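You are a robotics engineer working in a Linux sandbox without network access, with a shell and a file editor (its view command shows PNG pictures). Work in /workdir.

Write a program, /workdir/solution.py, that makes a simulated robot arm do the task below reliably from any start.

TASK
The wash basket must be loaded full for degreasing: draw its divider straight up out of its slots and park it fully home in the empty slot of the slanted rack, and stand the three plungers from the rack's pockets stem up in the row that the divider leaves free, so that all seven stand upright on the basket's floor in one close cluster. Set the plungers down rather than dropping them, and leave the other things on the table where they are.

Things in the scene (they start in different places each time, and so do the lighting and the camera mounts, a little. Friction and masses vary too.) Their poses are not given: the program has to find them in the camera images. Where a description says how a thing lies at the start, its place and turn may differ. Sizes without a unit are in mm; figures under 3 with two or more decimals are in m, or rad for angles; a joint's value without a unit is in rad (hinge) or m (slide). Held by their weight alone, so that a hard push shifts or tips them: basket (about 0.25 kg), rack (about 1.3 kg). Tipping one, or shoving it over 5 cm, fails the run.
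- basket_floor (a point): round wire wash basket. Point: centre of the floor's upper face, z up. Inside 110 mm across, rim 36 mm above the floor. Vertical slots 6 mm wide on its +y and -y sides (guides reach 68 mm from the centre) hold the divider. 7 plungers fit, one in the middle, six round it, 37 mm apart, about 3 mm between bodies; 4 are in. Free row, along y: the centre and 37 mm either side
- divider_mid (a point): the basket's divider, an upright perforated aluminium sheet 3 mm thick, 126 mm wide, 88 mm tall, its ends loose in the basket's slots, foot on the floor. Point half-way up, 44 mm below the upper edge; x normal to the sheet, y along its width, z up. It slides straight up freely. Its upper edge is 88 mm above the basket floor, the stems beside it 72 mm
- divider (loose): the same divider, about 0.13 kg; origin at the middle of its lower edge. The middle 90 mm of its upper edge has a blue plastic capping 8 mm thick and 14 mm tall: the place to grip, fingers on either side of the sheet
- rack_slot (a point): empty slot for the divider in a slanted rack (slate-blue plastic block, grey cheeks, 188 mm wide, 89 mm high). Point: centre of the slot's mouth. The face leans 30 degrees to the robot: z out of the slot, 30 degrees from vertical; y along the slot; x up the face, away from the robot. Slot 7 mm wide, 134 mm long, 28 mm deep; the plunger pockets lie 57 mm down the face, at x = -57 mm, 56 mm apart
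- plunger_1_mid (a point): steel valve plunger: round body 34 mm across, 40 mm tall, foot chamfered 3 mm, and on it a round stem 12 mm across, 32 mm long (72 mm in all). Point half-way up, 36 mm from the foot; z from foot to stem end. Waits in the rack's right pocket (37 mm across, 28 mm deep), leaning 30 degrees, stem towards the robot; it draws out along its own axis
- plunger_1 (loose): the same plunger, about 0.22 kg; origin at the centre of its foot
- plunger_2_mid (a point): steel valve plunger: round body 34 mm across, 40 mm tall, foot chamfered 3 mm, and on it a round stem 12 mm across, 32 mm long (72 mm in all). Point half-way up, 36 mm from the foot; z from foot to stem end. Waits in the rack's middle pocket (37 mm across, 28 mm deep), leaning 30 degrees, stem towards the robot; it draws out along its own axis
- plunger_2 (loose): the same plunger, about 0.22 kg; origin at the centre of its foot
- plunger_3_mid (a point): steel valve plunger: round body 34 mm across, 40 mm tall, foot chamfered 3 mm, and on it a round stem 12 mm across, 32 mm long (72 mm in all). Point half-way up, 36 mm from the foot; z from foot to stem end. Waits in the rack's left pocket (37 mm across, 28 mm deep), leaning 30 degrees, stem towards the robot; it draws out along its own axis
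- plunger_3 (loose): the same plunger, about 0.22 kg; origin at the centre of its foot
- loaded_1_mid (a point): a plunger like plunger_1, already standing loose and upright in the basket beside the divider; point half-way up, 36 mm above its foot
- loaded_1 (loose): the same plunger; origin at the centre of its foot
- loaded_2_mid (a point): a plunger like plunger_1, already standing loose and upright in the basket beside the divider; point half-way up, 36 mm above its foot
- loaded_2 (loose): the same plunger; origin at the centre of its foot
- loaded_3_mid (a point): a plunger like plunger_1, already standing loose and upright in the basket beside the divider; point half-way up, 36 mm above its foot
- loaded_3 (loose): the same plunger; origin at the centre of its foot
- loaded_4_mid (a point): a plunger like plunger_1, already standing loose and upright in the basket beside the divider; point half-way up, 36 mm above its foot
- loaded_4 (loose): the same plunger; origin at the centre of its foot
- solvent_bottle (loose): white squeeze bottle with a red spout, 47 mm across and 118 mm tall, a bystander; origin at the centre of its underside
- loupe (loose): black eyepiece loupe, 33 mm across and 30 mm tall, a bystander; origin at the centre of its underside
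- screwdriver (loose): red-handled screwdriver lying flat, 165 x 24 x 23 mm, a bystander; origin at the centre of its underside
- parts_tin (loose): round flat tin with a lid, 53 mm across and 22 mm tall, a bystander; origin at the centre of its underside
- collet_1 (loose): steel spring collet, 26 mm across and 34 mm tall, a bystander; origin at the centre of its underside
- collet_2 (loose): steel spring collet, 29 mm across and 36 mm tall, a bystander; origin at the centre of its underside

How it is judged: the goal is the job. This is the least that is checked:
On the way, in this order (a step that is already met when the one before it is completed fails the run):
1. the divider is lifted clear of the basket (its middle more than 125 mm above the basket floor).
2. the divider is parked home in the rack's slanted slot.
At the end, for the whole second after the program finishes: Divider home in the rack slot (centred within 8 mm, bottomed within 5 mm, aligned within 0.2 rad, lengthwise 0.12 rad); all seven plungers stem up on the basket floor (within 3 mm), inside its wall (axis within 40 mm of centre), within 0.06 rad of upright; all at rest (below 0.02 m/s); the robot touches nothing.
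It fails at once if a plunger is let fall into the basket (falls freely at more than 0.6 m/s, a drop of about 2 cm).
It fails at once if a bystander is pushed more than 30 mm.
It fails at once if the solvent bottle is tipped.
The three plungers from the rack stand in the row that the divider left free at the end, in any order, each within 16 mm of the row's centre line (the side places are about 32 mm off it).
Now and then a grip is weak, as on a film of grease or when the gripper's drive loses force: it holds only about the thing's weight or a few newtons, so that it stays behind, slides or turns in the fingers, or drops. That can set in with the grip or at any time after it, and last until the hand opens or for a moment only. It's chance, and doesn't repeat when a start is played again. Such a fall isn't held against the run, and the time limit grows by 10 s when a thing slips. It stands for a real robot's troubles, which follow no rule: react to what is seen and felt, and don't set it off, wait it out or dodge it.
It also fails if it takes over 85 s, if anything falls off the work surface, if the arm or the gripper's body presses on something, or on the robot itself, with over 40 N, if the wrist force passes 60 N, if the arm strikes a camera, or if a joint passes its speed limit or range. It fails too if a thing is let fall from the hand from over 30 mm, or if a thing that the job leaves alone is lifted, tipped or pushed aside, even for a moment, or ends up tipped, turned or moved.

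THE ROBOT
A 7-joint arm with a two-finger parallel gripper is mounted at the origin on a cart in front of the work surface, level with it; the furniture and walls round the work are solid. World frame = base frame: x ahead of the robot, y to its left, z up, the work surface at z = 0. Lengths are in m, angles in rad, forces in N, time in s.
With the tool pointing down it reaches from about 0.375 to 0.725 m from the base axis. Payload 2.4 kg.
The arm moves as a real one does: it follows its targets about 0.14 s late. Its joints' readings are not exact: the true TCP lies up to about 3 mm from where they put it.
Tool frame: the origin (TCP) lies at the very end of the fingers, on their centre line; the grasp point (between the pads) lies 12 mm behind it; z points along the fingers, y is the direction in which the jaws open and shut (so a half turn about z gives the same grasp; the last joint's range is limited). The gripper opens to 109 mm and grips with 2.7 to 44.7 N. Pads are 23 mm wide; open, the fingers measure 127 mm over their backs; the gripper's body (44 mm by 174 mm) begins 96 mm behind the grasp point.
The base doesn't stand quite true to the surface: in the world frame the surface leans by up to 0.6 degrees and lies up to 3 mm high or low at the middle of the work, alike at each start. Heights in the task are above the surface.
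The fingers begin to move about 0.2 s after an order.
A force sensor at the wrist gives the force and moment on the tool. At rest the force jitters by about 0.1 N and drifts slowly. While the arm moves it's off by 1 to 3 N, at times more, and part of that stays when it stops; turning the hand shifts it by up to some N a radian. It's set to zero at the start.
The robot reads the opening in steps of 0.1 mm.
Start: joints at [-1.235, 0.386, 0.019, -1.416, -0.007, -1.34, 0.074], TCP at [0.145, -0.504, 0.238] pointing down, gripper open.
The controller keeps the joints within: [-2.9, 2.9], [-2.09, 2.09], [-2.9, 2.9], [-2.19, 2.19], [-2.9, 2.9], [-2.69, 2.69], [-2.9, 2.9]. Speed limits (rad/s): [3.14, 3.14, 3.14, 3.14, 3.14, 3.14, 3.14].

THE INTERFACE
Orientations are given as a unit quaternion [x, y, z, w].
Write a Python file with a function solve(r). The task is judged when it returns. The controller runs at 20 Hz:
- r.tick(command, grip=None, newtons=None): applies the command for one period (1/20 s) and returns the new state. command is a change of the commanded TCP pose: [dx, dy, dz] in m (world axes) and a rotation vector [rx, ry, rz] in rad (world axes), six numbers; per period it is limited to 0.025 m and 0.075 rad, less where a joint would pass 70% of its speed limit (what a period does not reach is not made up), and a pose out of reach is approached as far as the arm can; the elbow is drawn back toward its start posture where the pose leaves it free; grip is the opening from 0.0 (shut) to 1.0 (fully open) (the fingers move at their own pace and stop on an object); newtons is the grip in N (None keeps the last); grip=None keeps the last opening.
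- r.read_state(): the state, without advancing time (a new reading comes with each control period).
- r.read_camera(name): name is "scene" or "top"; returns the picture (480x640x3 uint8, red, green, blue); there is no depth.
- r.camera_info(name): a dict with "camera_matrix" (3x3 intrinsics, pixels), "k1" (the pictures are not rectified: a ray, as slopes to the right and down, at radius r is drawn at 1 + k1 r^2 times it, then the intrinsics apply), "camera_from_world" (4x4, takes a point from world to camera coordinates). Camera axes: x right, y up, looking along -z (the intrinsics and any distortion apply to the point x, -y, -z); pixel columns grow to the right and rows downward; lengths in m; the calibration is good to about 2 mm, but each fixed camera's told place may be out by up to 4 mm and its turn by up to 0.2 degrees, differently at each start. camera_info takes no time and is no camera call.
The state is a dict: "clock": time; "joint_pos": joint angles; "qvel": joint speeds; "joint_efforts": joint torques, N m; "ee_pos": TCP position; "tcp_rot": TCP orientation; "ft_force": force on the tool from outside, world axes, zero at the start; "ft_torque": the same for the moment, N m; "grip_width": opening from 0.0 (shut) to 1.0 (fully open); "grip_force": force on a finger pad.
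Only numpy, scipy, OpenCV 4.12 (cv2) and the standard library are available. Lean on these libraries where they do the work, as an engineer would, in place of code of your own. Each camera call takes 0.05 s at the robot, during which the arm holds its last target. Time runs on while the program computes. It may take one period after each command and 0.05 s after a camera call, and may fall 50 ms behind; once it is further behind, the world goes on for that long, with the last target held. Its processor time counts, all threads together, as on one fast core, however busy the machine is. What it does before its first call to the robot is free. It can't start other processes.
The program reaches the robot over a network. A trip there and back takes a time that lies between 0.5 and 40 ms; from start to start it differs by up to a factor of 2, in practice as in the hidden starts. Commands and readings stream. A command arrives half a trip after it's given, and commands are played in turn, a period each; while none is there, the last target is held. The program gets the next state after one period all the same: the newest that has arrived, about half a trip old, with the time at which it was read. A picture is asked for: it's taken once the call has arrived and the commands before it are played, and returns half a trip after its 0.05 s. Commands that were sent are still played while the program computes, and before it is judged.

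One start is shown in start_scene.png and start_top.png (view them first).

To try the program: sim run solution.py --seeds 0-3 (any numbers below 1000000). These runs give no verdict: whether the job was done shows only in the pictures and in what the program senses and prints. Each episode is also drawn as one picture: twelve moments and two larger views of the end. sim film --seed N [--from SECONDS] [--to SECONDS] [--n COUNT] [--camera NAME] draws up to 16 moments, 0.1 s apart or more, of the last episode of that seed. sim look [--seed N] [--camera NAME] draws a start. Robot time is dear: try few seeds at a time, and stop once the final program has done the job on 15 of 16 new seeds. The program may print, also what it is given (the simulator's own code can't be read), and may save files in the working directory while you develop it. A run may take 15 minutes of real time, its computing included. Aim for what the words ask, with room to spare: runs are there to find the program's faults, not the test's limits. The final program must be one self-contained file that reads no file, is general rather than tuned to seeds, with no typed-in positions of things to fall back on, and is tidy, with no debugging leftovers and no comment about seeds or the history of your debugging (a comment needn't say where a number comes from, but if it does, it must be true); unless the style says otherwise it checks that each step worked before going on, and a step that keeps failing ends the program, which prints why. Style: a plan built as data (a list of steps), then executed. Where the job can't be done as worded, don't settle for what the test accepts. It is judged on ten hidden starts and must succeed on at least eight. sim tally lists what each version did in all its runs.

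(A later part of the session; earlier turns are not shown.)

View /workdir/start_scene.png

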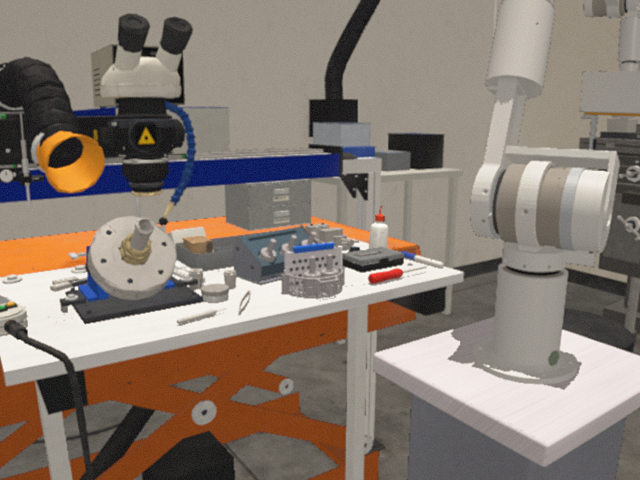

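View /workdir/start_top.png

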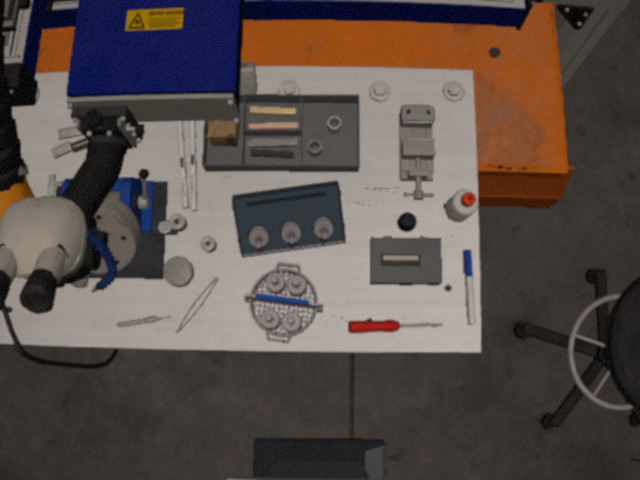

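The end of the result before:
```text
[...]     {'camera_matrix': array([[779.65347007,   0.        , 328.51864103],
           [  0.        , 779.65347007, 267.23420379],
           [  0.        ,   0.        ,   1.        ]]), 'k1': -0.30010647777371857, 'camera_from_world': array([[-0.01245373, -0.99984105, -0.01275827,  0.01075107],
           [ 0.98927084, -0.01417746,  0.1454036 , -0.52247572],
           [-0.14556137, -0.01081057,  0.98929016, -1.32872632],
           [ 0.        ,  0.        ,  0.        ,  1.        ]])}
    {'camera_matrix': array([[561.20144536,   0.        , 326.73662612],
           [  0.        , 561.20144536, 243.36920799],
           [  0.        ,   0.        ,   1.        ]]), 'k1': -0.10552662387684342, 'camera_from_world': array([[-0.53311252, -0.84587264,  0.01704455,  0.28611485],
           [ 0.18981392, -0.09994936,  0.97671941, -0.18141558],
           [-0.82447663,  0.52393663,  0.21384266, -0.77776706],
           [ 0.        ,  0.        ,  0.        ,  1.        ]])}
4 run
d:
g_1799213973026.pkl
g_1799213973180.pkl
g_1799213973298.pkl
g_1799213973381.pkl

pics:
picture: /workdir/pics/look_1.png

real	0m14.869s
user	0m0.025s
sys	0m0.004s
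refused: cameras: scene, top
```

```bash
cd /workdir; cat > v.py <<'E'
import pickle,glob,cv2,numpy as np
fs=sorted(glob.glob('d/g_*.pkl'))
T=[];S=[]
for f in fs[:4]:
    D=pickle.load(open(f,'rb'))
    t=np.mean(D['top'],0).astype(np.uint8); s=np.mean(D['scene'],0).astype(np.uint8)
    print(np.std(np.array(D['top'],float),0).mean())
    T.append(cv2.resize(t[160:360,200:400],None,fx=4,fy=4,interpolation=cv2.INTER_CUBIC))
    S.append(cv2.resize(s[200:320,210:390],None,fx=5,fy=5,interpolation=cv2.INTER_CUBIC))
for n,A in(('t',T),('s',S)):
    cv2.imwrite('d/%s.png'%n,np.vstack([np.hstack(A[:2]),np.hstack(A[2:])])[...,::-1])
E
python3 v.py; ls pics
```

View /workdir/d/t.png

View /workdir/d/s.png

View /workdir/pics/look_1.png

```text
2.114172177778705
2.133380469779643
2.1256814722465296
2.1546320560187033
look_1.png
```

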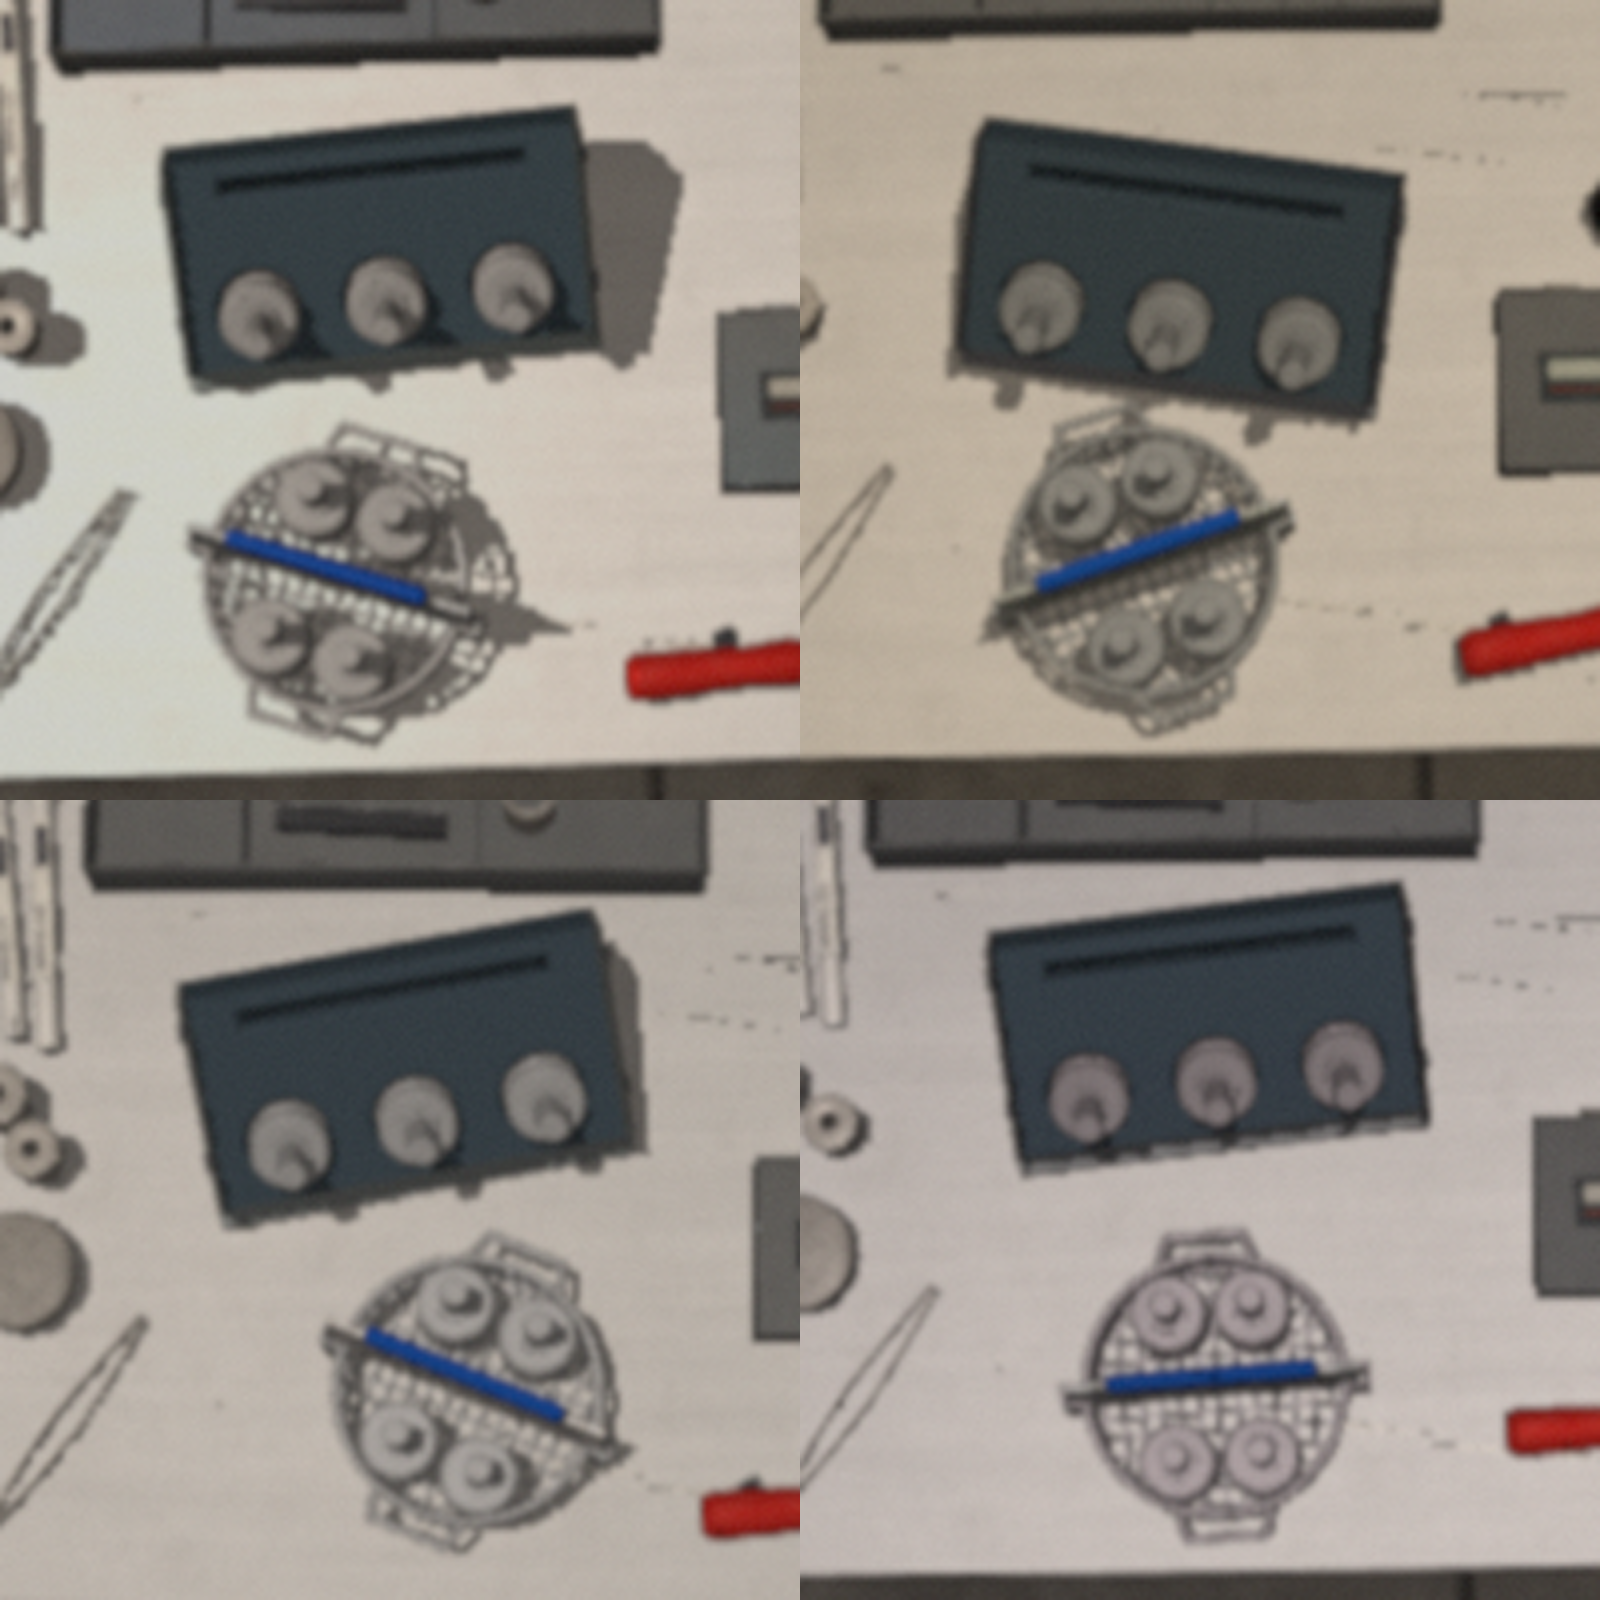

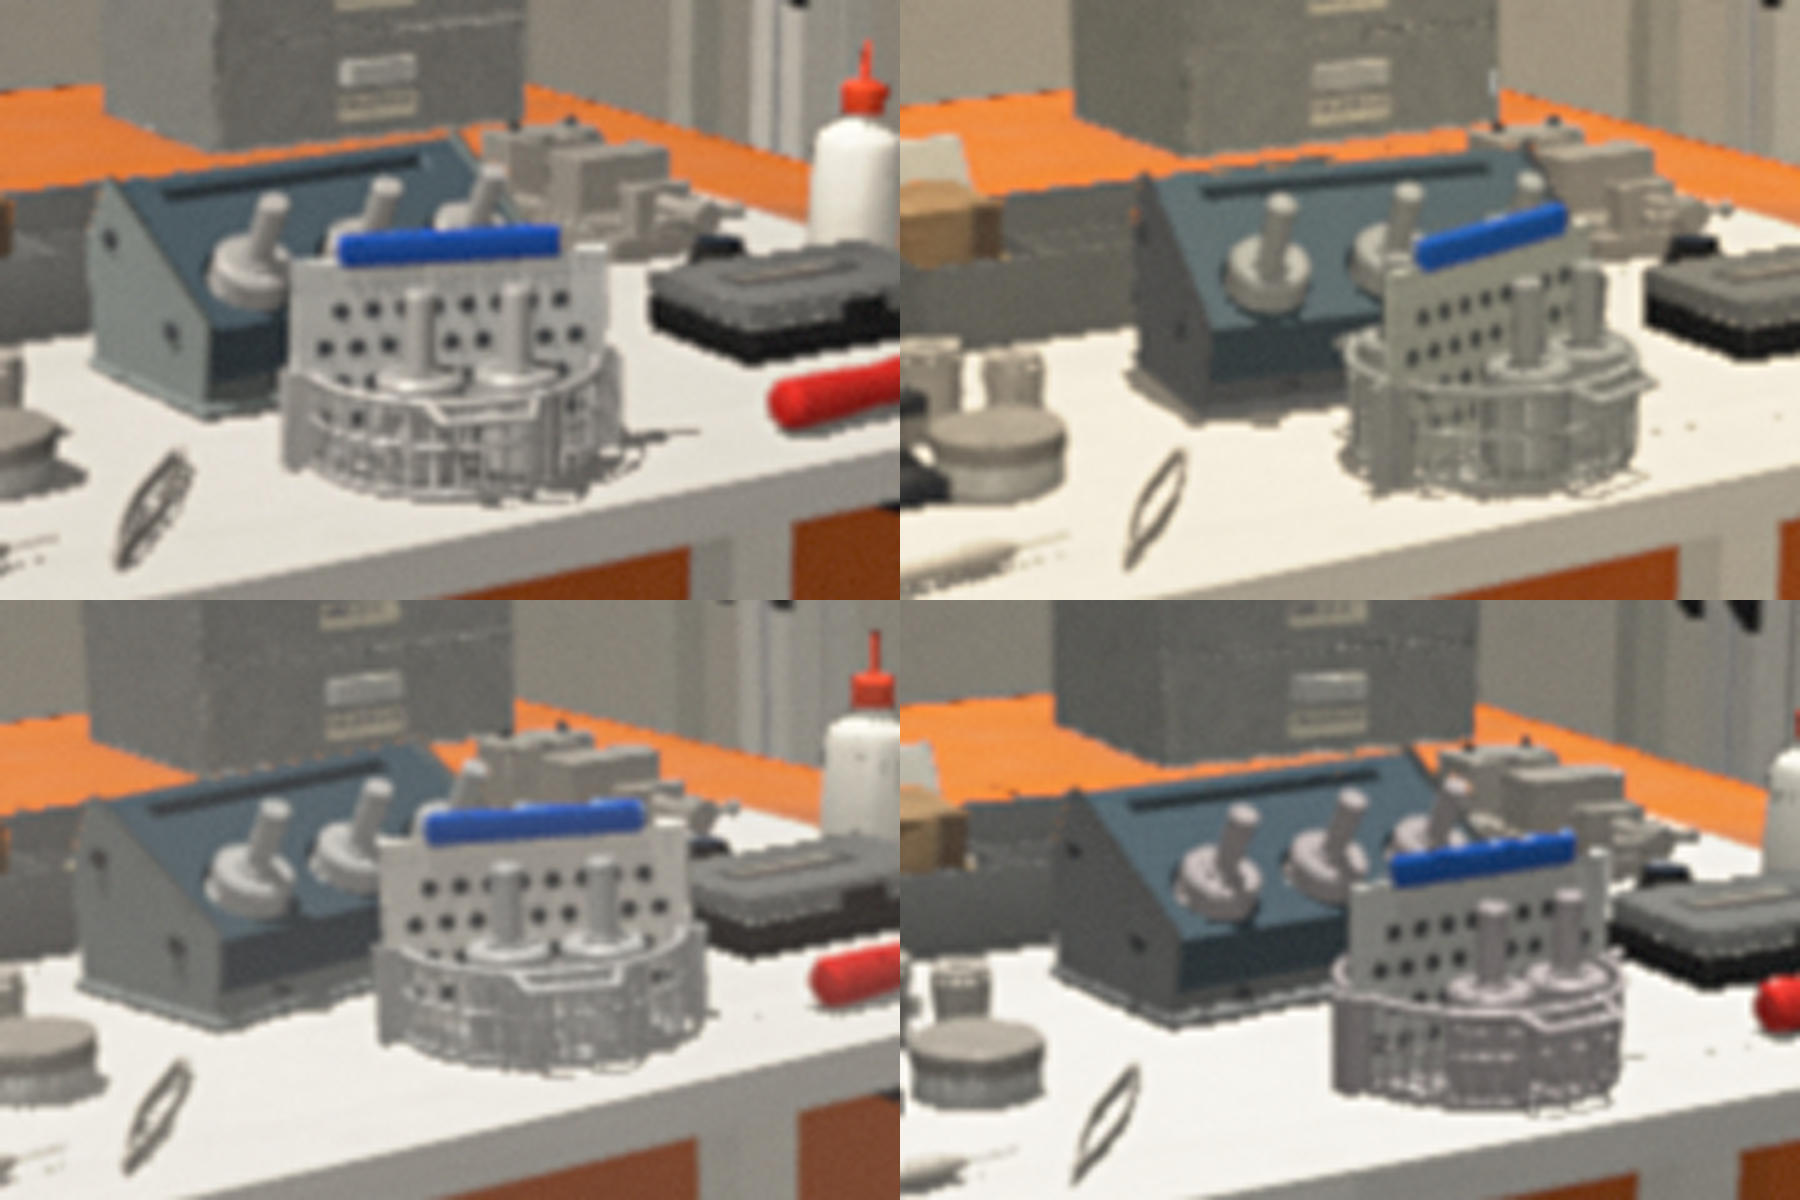

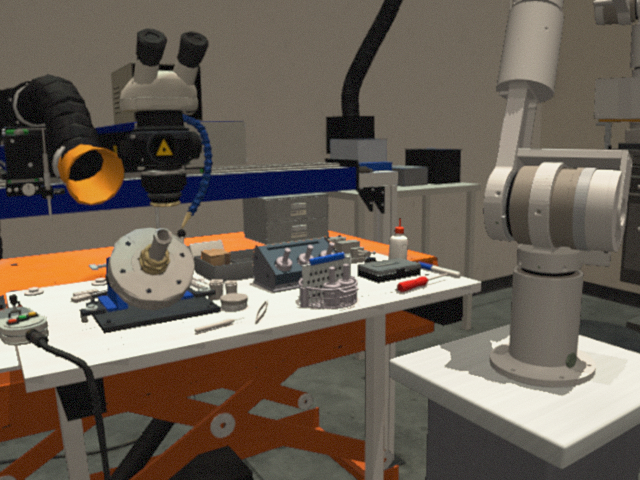

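```bash
cd /workdir; cat > geo.py <<'E'
import numpy as np, cv2
class Cam:
    def __init__(s,i):
        s.K=np.array(i['camera_matrix']); s.k1=i['k1']; T=np.diag([1,-1,-1,1.])@np.array(i['camera_from_world'])
        s.R=T[:3,:3]; s.t=T[:3,3]; s.c=-s.R.T@s.t
    def proj(s,P):
        q=np.asarray(P)@s.R.T+s.t; u=q[...,:2]/q[...,2:]
        u=u*(1+s.k1*(u*u).sum(-1,keepdims=True)); return u*s.K[0,0]+s.K[:2,2]
    def ray(s,p):
        u=cv2.undistortPoints(np.array(p,float).reshape(-1,1,2),s.K,np.array([s.k1,0,0,0])).reshape(-1,2)
        return np.c_[u,np.ones(len(u))]@s.R
    def at(s,p,z):
        d=s.ray(p); return s.c+d*((z-s.c[2])/d[:,2])[:,None]
def tri(cs,ps):
    A=0;b=0
    for c,p in zip(cs,ps):
        d=c.ray(p)[0]; d/=np.linalg.norm(d); M=np.eye(3)-np.outer(d,d); A=A+M; b=b+M@c.c
    X=np.linalg.solve(A,b); return X,[c.proj(X)-p for c,p in zip(cs,ps)]
E
cat > m.py <<'E'
import pickle,glob
from geo import *
np.set_printoptions(precision=4,suppress=True)
fs=sorted(glob.glob('d/g_*.pkl'))
slotT=[((217,187),(524,153)),((1031,170),(1342,212)),((238,1018),(547,961)),((1045,969),(1354,931))]
slotS=[((155,195),(420,159)),((1203,192),(1492,168)),((152,810),(382,766)),((1130,805),(1378,774))]
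stemT=[(262,347),(1033,345),(293,1178),(1090,1130)]
stemS=[(276,201),(1282,203),(277,806),(1245,810)]
for k,f in enumerate(fs):
    D=pickle.load(open(f,'rb')); t=Cam(D['top_info']); s=Cam(D['scene_info']); print(t.c,s.c)
    ps=[]
    for n in('top','scene'):
        im=np.mean(D[n],0); b=im[...,2]-im[...,0]; m=((b>50)).astype(np.uint8)
        N,L,st,ce=cv2.connectedComponentsWithStats(m)
        c=(t if n=='top' else s).proj(np.array([.45,0,.085]))
        j=1+np.argmin(np.linalg.norm(ce[1:]-c,axis=1)); ps.append(ce[j])
    print('cap',tri((t,s),ps))
    ft=lambda p:(np.array(p)%800+.5)/4-.5+(200,160)
    fS=lambda p:(np.array(p)%(900,600)+.5)/5-.5+(210,200)
    for a,b in zip(slotT[k]+(stemT[k],),slotS[k]+(stemS[k],)): print(' slot/stem',tri((t,s),(ft(a),fS(b))))
E
python3 m.py
cat > ex.py <<'E'
import numpy as np, pickle
from scipy.spatial.transform import Rotation as R
def ori(yaw,tilt): return R.from_euler('z',yaw)*R.from_euler('y',-tilt)*R.from_matrix(np.array([[0,-1,0],[-1,0,0],[0,0,-1.]]))
def solve(r):
    s=r.read_state(); P=s['ee_pos'].copy(); Q=R.from_quat(s['tcp_rot']); log=[]; shots=[]
    def go(p,q,T,g):
        nonlocal P,Q
        n=int(T*20); dp=np.array(p)-P; dq=(q*Q.inv()).as_rotvec(); u=np.linspace(0,1,n+1); u=u**3*(10-15*u+6*u*u)
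        for d in np.diff(u): log.append(r.tick(np.r_[dp*d,dq*d],g,20))
        for i in range(14): log.append(r.tick(np.zeros(6)))
        P=np.array(p);Q=q; s=log[-1]
        print(np.round(s['ee_pos']-P,4),np.round((R.from_quat(s['tcp_rot'])*Q.inv()).as_rotvec(),4),np.round(s['joint_pos'],2),np.round(s['ft_force'],2),np.round(s['ft_torque'],3),s['grip_width'])
        shots.append((s,r.read_camera('top'),r.read_camera('scene')))
    shots.append((s,r.read_camera('top'),r.read_camera('scene')))
    go([.45,0,.14],ori(0,0),2.5,.3)
    go([.45,0,.14],ori(0,0),.3,1)
    go([.55,0,.16],ori(0,.52),1.5,1)
    go([.55,0,.16],ori(0,.52),.5,0)
    go([.55,0,.16],ori(0,1.0),1.5,.3)
    go([.55,0,.16],ori(1.57,0),2.5,.3)
    go([.55,0,.16],R.from_euler('y',-.6)*ori(1.57,0),1.5,.3)
    pickle.dump((shots,log,r.camera_info('top'),r.camera_info('scene')),open('d/ex.pkl','wb'))
E
sim run ex.py --seeds 0
python3 -c "
import pickle,cv2,numpy as np
sh=pickle.load(open('d/ex.pkl','rb'))[0]
for k,n,sl in((1,'t',np.s_[140:400,170:430]),(2,'s',np.s_[60:320,170:430])):
  A=[cv2.resize(s[k][sl],None,fx=2,fy=2,interpolation=cv2.INTER_CUBIC) for s in sh]
  cv2.imwrite('d/%s.png'%n,np.vstack([np.hstack(A[:4]),np.hstack(A[4:])])[...,::-1])
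"
```

View /workdir/d/t.png

View /workdir/d/s.png

```text
[ 0.3081 -0.0105  1.3953] [-0.4632  0.6202  0.3344]
cap (array([0.4615, 0.0839, 0.08  ]), [array([-0.0355, -0.021 ]), array([0.0357, 0.0039])])
 slot/stem (array([0.6312, 0.1303, 0.0741]), [array([-0.5815, -0.2865]), array([0.5201, 0.0878])])
 slot/stem (array([ 0.6413, -0.0057,  0.0727]), [array([0.2838, 0.165 ]), array([-0.2472, -0.0297])])
 slot/stem (array([0.5573, 0.1099, 0.0826]), [array([-0.1209, -0.0642]), array([0.1127, 0.0165])])
[ 0.3236 -0.0037  1.3687] [-0.4438  0.6399  0.3286]
cap (array([0.4542, 0.0698, 0.0833]), [array([0.159 , 0.1036]), array([-0.1611, -0.0154])])
 slot/stem (array([0.6174, 0.1128, 0.0776]), [array([0.6311, 0.3474]), array([-0.5651, -0.09  ])])
 slot/stem (array([ 0.596 , -0.0198,  0.0758]), [array([1.1248, 0.7354]), array([-1.011 , -0.1009])])
 slot/stem (array([0.5414, 0.113 , 0.086 ]), [array([-0.31 , -0.178]), array([0.2919, 0.0406])])
[0.3214 0.0077 1.3717] [-0.4591  0.6222  0.3239]
cap (array([0.4714, 0.0333, 0.0822]), [array([1.6583, 1.1203]), array([-1.6569, -0.0771])])
 slot/stem (array([0.6247, 0.1301, 0.0767]), [array([2.1042, 1.1389]), array([-1.9058, -0.2435])])
 slot/stem (array([ 0.6513, -0.0006,  0.0733]), [array([1.3524, 0.8373]), array([-1.1813, -0.094 ])])
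 slot/stem (array([0.5539, 0.1053, 0.0858]), [array([1.6659, 0.968 ]), array([-1.5685, -0.1583])])
[ 0.3236 -0.011   1.3906] [-0.4543  0.6314  0.3386]
cap (array([0.4558, 0.0509, 0.0863]), [array([-1.6024, -1.0467]), array([1.6198, 0.1831])])
 slot/stem (array([0.6334, 0.1209, 0.0807]), [array([-1.2096, -0.6397]), array([1.0748, 0.2044])])
 slot/stem (array([ 0.6485, -0.0128,  0.0794]), [array([-1.257 , -0.7711]), array([1.0892, 0.1516])])
 slot/stem (array([0.561 , 0.1012, 0.0903]), [array([-1.6419, -0.9284]), array([1.5227, 0.2509])])
seed 0: ran (17.32 s)
  peaks (forces smoothed over 0.04 s; joint_speed as a share of its limit): {'wrist_N': 0.91, 'joint_speed': 0.69}
  printed:
    [-0.0027 -0.0027  0.0012] [-0.0051  0.0032 -0.0032] [-0.05  0.29  0.16 -1.85 -0.06 -1.01  1.71] [ 0.18 -0.07 -0.25] [-0.006  0.001  0.003] 0.29979797979797984
    [-0.0027 -0.0026  0.0012] [-0.005   0.0033 -0.003 ] [ 0.    0.3   0.1  -1.83 -0.04 -1.01  1.69] [ 0.15  0.05 -0.16] [-0.003 -0.008 -0.003] 0.9996510560146924
    [-0.0036 -0.0027  0.0004] [-0.0031  0.0051 -0.0051] [ 0.16  0.24 -0.08 -2.04 -0.08 -0.36  1.73] [0.21 0.28 0.17] [0.006 0.323 0.014] 0.9996510560146924
    [-0.0027 -0.0026  0.0012] [-0.0029  0.0033 -0.0051] [ 0.19  0.24 -0.11 -2.03 -0.05 -0.36  1.7 ] [0.01 0.24 0.02] [0.007 0.322 0.014] 0.003893480257116621
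    [0.007  0.0024 0.0158] [ 0.0019  0.1893 -0.0064] [ 0.1   0.19 -0.02 -2.19  0.93  0.07  0.71] [-0.07 -0.34  0.34] [-0.013  0.47   0.001] 0.29979797979797984
    [0.0074 0.0024 0.0155] [-0.1897 -0.0043 -0.0051] [ 0.28  0.53 -0.15 -1.42 -0.12 -1.22  0.19] [-1.1  -0.23 -0.16] [0.118 0.04  0.007] 0.29979797979797984
    [0.0058 0.002  0.0148] [-0.154  -0.0021 -0.1116] [ 0.72  0.36 -0.57 -2.04 -0.47 -0.28  0.72] [-0.55 -0.19 -0.61] [0.118 0.407 0.003] 0.29979797979797984
seed 0 drawn, picture: /workdir/pics/film_5_0.png
1 run
```

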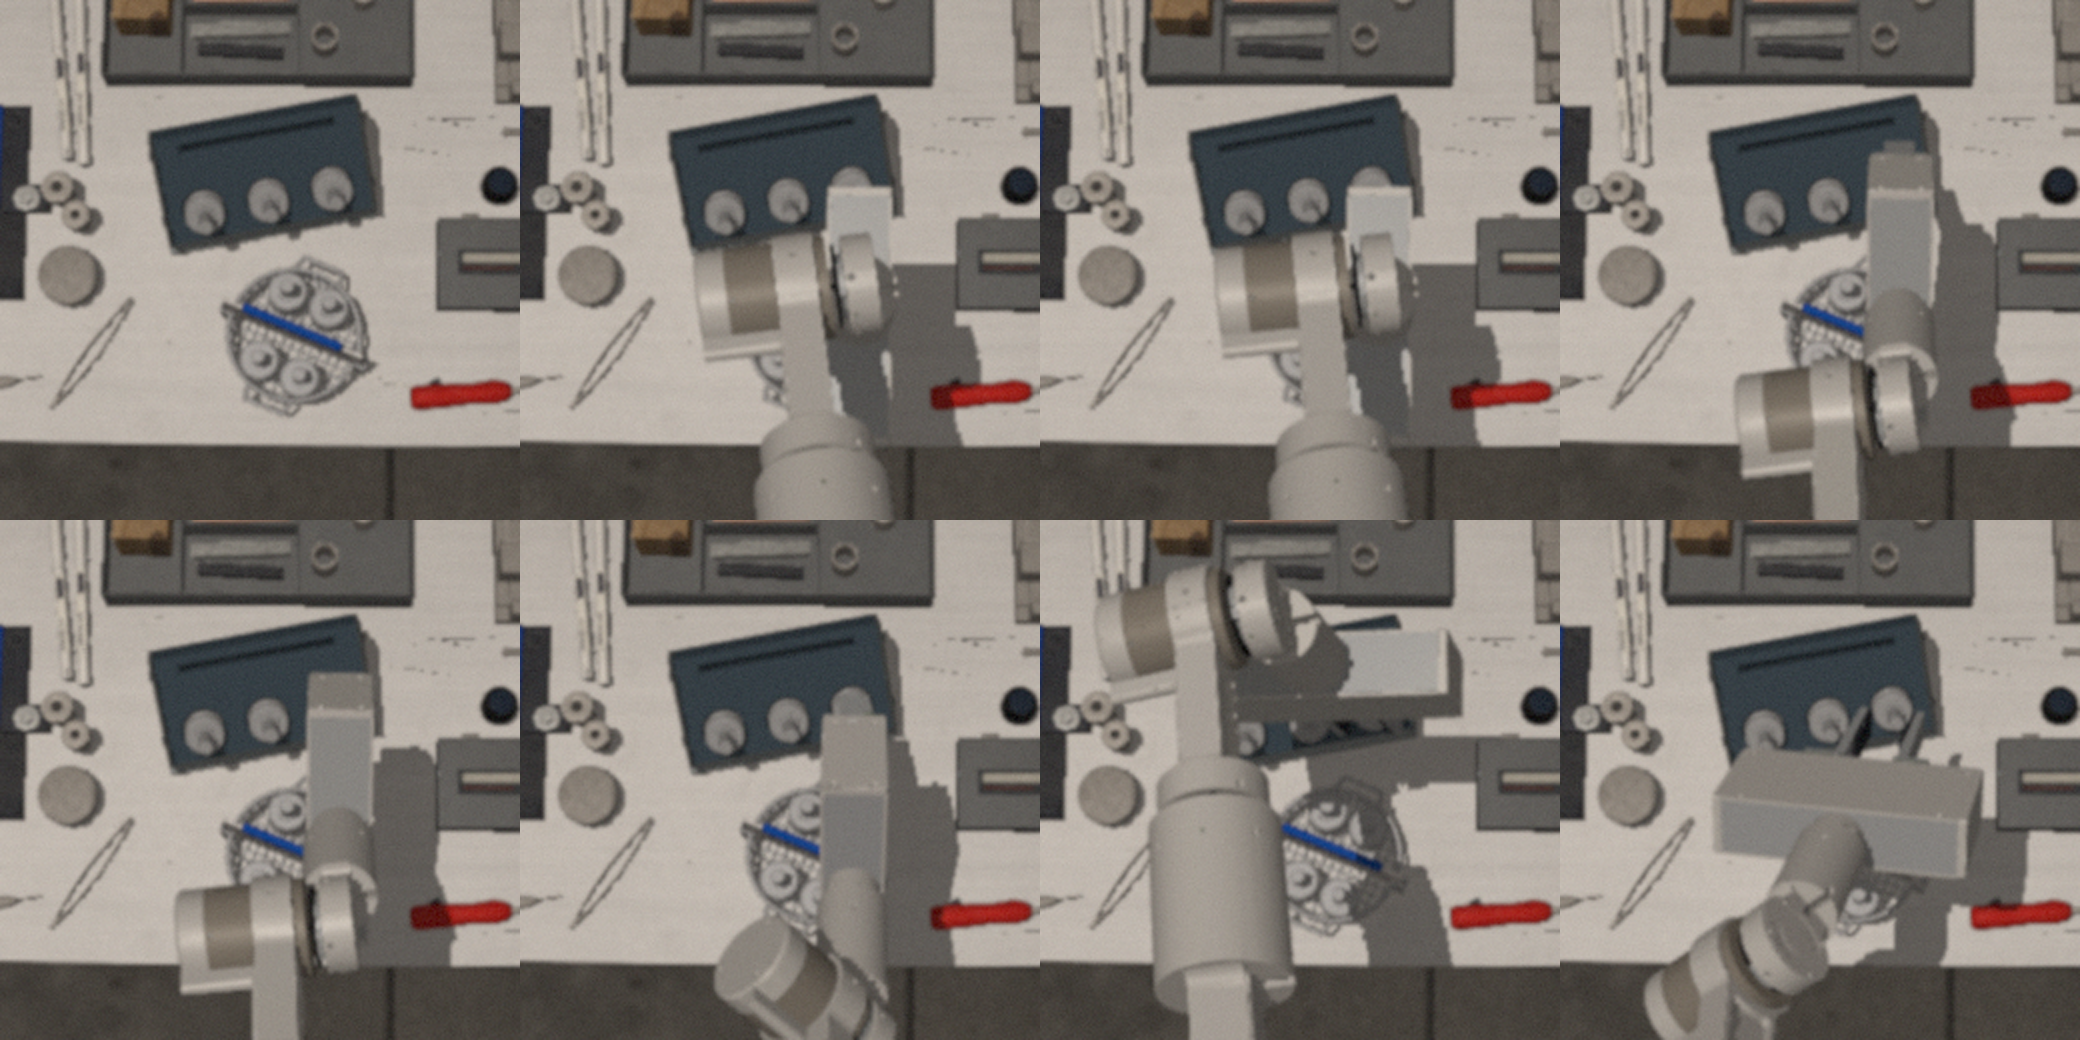

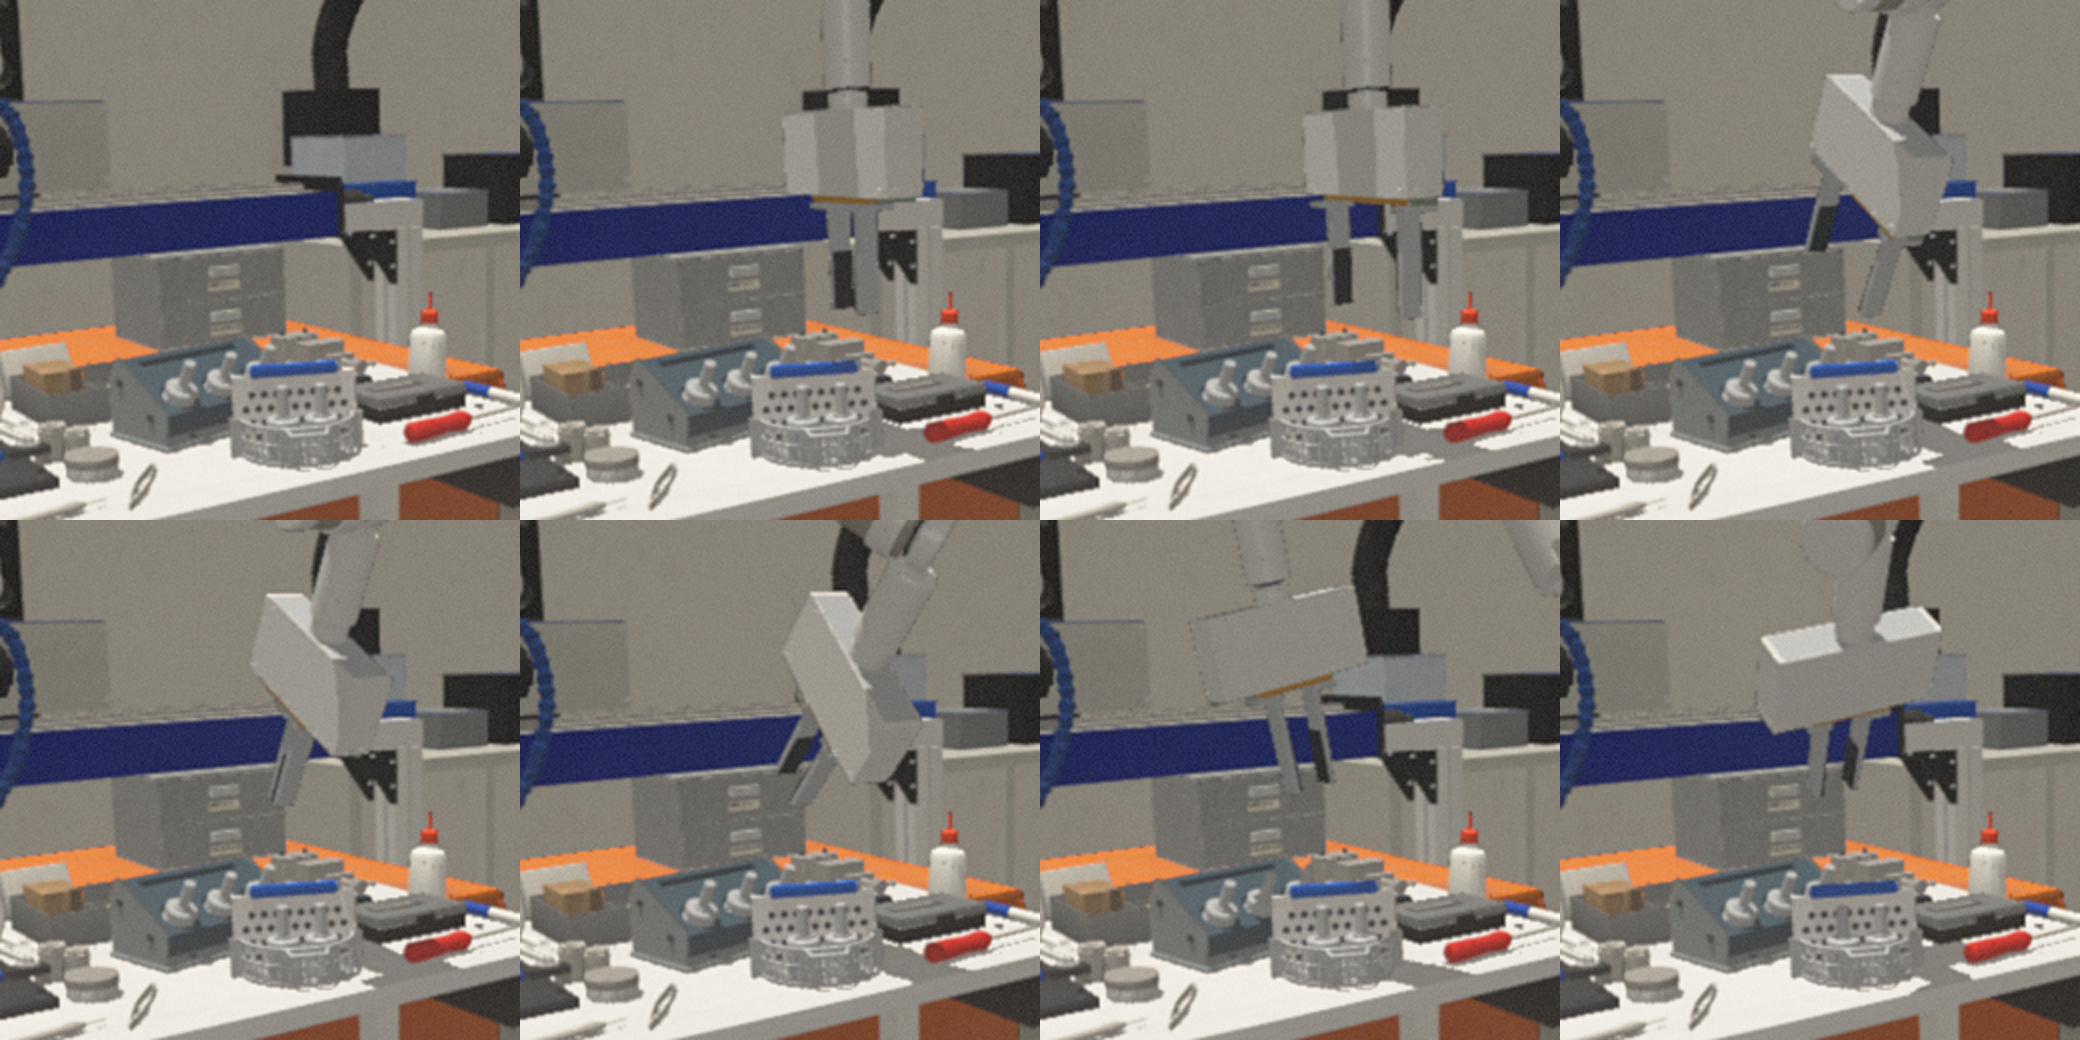

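```bash
cd /workdir; cat > fk.py <<'E'
import pickle,numpy as np
from scipy.spatial.transform import Rotation as R
from scipy.optimize import least_squares
np.set_printoptions(precision=4,suppress=True,linewidth=150)
sh,log,_,_=pickle.load(open('d/ex.pkl','rb'))
q=np.array([s['joint_pos'] for s in log]);P=np.array([s['ee_pos'] for s in log]);Q=R.from_quat([s['tcp_rot'] for s in log])
def fk(q,x,sg):
    q=np.atleast_2d(q);Rm=R.identity(len(q));p=np.zeros((len(q),3))
    for j in range(7):
        p=p+Rm.apply(x[3*j:3*j+3]); Rm=Rm*R.from_rotvec(np.outer(q[:,j]*sg[j],[0,0,1] if j%2==0 else [0,1,0]))
    return p+Rm.apply([0,0,x[21]]),Rm*R.from_euler('z',x[22])
import itertools
best=[]
for sg in itertools.product([1,-1],repeat=7):
    _,Rm=fk(q[::10],np.zeros(23),sg); d=(Rm.inv()*Q[::10]); best.append(((d*d[0].inv()).magnitude().max(),sg,d[0].as_rotvec()))
best.sort(key=lambda b:b[0]);print(best[:2]);sg=best[0][1]
x0=np.zeros(23);x0[22]=best[0][2][2]
f=least_squares(lambda x:np.r_[(fk(q,x,sg)[0]-P).ravel(),1e-4*(x-x0)],x0);x=f.x;print(x,np.abs(f.fun).max())
from ex import ori
def ik(p,o):
    def res(a):
        pp,rr=fk(a,x,sg);return np.r_[pp[0]-p,(rr[0]*o.inv()).as_rotvec(),.01*a[2]]
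    return least_squares(res,[.16,.24,-.08,-2.04,-.08,-.36,1.73]).x
for p in([.55,.0,.16],[.547,0,.064],[.53,0,.094],[.51,0,.094],[.49,0,.094],[.53,.1,.094],[.565,.05,.15],[.54,.05,.15]):
  for yaw in(-.2,.2): print(p,yaw,ik(np.array(p),ori(yaw,.524)))
for i in range(0,130,3): s=log[i];print(round(s['clock'],2),s['ee_pos'],s['ft_force'],s['ft_torque'],round(s['grip_width'],3))
E
python3 fk.py
```

```text
[(np.float64(6.721191853624672e-16), (1, 1, 1, -1, 1, -1, 1), array([-0.    ,  0.    , -3.1416])), (np.float64(0.963698412815499), (1, -1, 1, -1, 1, -1, 1), array([-1.1792,  0.0641, -2.9084]))]
[-0.     -0.      0.1129  0.      0.0318  0.1129 -0.      0.0318  0.2338  0.     -0.0316  0.2338 -0.     -0.0316  0.178   0.     -0.018   0.178
 -0.     -0.018   0.1693  0.1693 -3.1416] 2.338249992503456e-05
[0.55, 0.0, 0.16] -0.2 [ 0.1681  0.2366 -0.     -2.0746 -0.5069 -0.3799  2.3693]
[0.55, 0.0, 0.16] 0.2 [ 0.0021  0.2368  0.     -2.0004  0.2551 -0.4006  1.1632]
[0.547, 0, 0.064] -0.2 [ 0.4373  0.4919 -0.3554 -2.1598 -0.5556 -0.0254  2.4858]
[0.547, 0, 0.064] 0.2 [-0.0162  0.4075 -0.     -2.0878  0.6856 -0.1704  0.7044]
[0.53, 0, 0.094] -0.2 [ 0.1271  0.3185  0.     -2.2583 -1.1961 -0.1736  3.0474]
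[0.53, 0, 0.094] 0.2 [-0.0068  0.3197  0.     -2.1178  0.5018 -0.2153  0.8991]
[0.51, 0, 0.094] -0.2 [ 0.121   0.2867 -0.     -2.3141 -1.3305 -0.1633  3.1785]
[0.51, 0, 0.094] 0.2 [-0.0095  0.288  -0.     -2.166   0.546  -0.2018  0.8518]
[0.49, 0, 0.094] -0.2 [ 0.1142  0.2546 -0.     -2.3672 -1.4611 -0.1562  3.3049]
[0.49, 0, 0.094] 0.2 [-0.013   0.2559  0.     -2.2131  0.5931 -0.1903  0.801 ]
[0.53, 0.1, 0.094] -0.2 [ 0.3922  0.3536 -0.     -2.1957 -1.1092 -0.3172  3.1867]
[0.53, 0.1, 0.094] 0.2 [ 0.2713  0.327  -0.     -2.1881 -0.3322 -0.1096  1.9629]
[0.565, 0.05, 0.15] -0.2 [ 0.2774  0.2918  0.     -2.0408 -0.6234 -0.4048  2.5759]
[0.565, 0.05, 0.15] 0.2 [ 0.1298  0.2774  0.     -1.9942  0.1029 -0.3488  1.4132]
[0.54, 0.05, 0.15] -0.2 [ 0.2928  0.2479 -0.     -2.1084 -0.6673 -0.3925  2.6353]
[0.54, 0.05, 0.15] 0.2 [ 0.1385  0.2322  0.     -2.06    0.0957 -0.3276  1.4269]
0.15 [ 0.1481 -0.5018  0.2373] [-0.0962  0.0078 -0.0073] [-0.0008  0.0161  0.0063] 1.0
0.3 [ 0.1482 -0.5019  0.2376] [-0.288  -0.098   0.1677] [-0.0011  0.0189  0.0002] 1.0
0.45 [ 0.1481 -0.5008  0.2374] [ 0.0179 -0.2016  0.3603] [-0.0167  0.0194  0.0054] 0.854
0.6 [ 0.153  -0.4904  0.2355] [-0.7491 -0.4024 -0.1812] [-0.029  -0.0026  0.0007] 0.654
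0.75 [ 0.1657 -0.4704  0.2318] [-2.1237 -1.3286  0.7059] [-0.0233  0.0296 -0.002 ] 0.452
0.9 [ 0.1843 -0.4405  0.2261] [-1.0642 -1.1374 -0.4947] [-0.0266  0.0053  0.0052] 0.311
1.05 [ 0.2082 -0.4012  0.2187] [-0.3736  0.0304  0.4538] [-0.0262  0.0299 -0.0042] 0.301
1.2 [ 0.2375 -0.3538  0.2096] [ 1.0552  1.1553 -0.6001] [-0.0198  0.0241  0.0044] 0.3
1.35 [ 0.2698 -0.3008  0.1994] [-1.057   1.4275 -2.3547] [-0.0162  0.0202  0.0038] 0.3
1.5 [ 0.3038 -0.2441  0.1886] [ 0.514   1.4491 -0.129 ] [-0.0006  0.0174  0.0047] 0.3
1.65 [ 0.3369 -0.1888  0.1785] [0.42   1.2106 1.6696] [ 0.0194 -0.0061 -0.0005] 0.3
1.8 [ 0.3674 -0.1375  0.1694] [-1.0152  1.0584 -0.2615] [ 0.0226 -0.0023  0.0019] 0.3
1.95 [ 0.3917 -0.092   0.1596] [ 1.6998  0.3161 -0.9593] [ 0.0363  0.0177 -0.0037] 0.3
2.1 [ 0.414  -0.0553  0.1526] [-0.2212  0.4712  0.7762] [ 0.0329 -0.0072 -0.003 ] 0.3
2.25 [ 0.4296 -0.0285  0.1474] [0.6185 0.182  0.7508] [ 0.0261  0.0003 -0.0068] 0.3
2.4 [ 0.4395 -0.011   0.1442] [ 0.0788  0.3735 -0.8375] [ 0.0297 -0.009   0.0032] 0.3
2.55 [ 0.445  -0.0042  0.1423] [ 0.074   0.1551 -0.1977] [ 0.0302 -0.0103 -0.0027] 0.3
2.7 [ 0.4468 -0.003   0.1416] [ 0.1028  0.2329 -0.4215] [ 0.0048  0.0013 -0.0027] 0.3
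2.85 [ 0.4472 -0.0029  0.1413] [-0.0067 -0.2071 -0.169 ] [-0.012   0.0042 -0.0055] 0.3
3.0 [ 0.4473 -0.0028  0.1413] [ 0.0555 -0.2729 -0.1761] [-0.0028 -0.0037 -0.0065] 0.3
3.15 [ 0.4473 -0.0028  0.1412] [ 0.2171 -0.0824 -0.4156] [ 0.0033 -0.0026 -0.009 ] 0.3
3.3 [ 0.4473 -0.0027  0.1412] [ 0.1814 -0.0735 -0.2502] [-0.0057  0.0007  0.0025] 0.3
3.56 [ 0.4473 -0.0026  0.1412] [ 0.059  -0.0844 -0.1548] [ 0.0015 -0.0094 -0.0056] 0.3
3.71 [ 0.4473 -0.0026  0.1412] [ 0.0434 -0.0782 -0.2883] [-0.0105 -0.0073  0.0008] 0.384
3.86 [ 0.4473 -0.0026  0.1412] [ 0.055  -0.0806 -0.1385] [0.0044 0.001  0.005 ] 0.579
4.01 [ 0.4473 -0.0026  0.1412] [ 0.1279  0.0445 -0.2079] [-0.0047 -0.0066  0.0072] 0.782
4.16 [ 0.4473 -0.0026  0.1412] [ 0.0671 -0.2167 -0.1592] [ 0.0048 -0.0047  0.0055] 0.969
4.31 [ 0.4473 -0.0026  0.1412] [ 0.1425 -0.036  -0.3205] [ 0.0007 -0.0062  0.0007] 0.999
4.56 [ 0.4473 -0.0026  0.1412] [ 0.194   0.0645 -0.2297] [-0.0059 -0.0016 -0.0026] 1.0
4.71 [ 0.4473 -0.0027  0.1413] [-0.0843 -0.1802 -0.0684] [-0.0085  0.0037 -0.0052] 1.0
4.86 [ 0.452  -0.0025  0.1414] [ 0.5144 -0.607  -0.39  ] [-0.0048  0.0117 -0.0134] 1.0
5.01 [ 0.4584 -0.0025  0.1427] [ 0.5202 -0.6797 -0.1842] [-0.0052  0.0562  0.0036] 1.0
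5.16 [ 0.4715 -0.0023  0.1452] [-1.4593 -0.8821 -1.6624] [ 0.012   0.098  -0.0002] 1.0
5.31 [ 0.4882 -0.0024  0.1484] [ 0.5815 -0.9849 -1.1014] [0.0132 0.1279 0.0015] 1.0
5.46 [ 0.5063 -0.0026  0.152 ] [-0.7959 -0.176   0.4369] [ 0.0062  0.1933 -0.0112] 1.0
5.61 [ 0.523  -0.0027  0.1553] [0.0153 0.5528 0.3839] [0.019  0.2503 0.0167] 1.0
5.76 [ 0.5357 -0.0027  0.1579] [ 0.1805 -0.6054  0.2862] [0.0044 0.2894 0.011 ] 1.0
5.91 [ 0.5434 -0.0026  0.1603] [ 0.3261 -0.462   0.2793] [-0.0018  0.3128  0.0068] 1.0
6.06 [ 0.5466 -0.0026  0.1618] [ 0.1389  0.2512 -0.0173] [0.0097 0.3264 0.014 ] 1.0
6.21 [ 0.5473 -0.0027  0.162 ] [-0.0656  0.0868 -0.077 ] [0.0097 0.3247 0.0136] 1.0
6.36 [ 0.547  -0.0027  0.1613] [ 0.0762  0.1593 -0.1222] [0.0074 0.3315 0.0161] 1.0
6.51 [ 0.5465 -0.0027  0.1607] [-0.3747 -0.0115 -0.0007] [0.0144 0.3169 0.0021] 1.0
6.66 [ 0.5461 -0.0028  0.1603] [0.2133 0.2228 0.0755] [-0.0035  0.3274  0.0076] 1.0
6.91 [ 0.547  -0.0027  0.161 ] [-0.296   0.4109  0.106 ] [0.0117 0.3303 0.0187] 1.0
```

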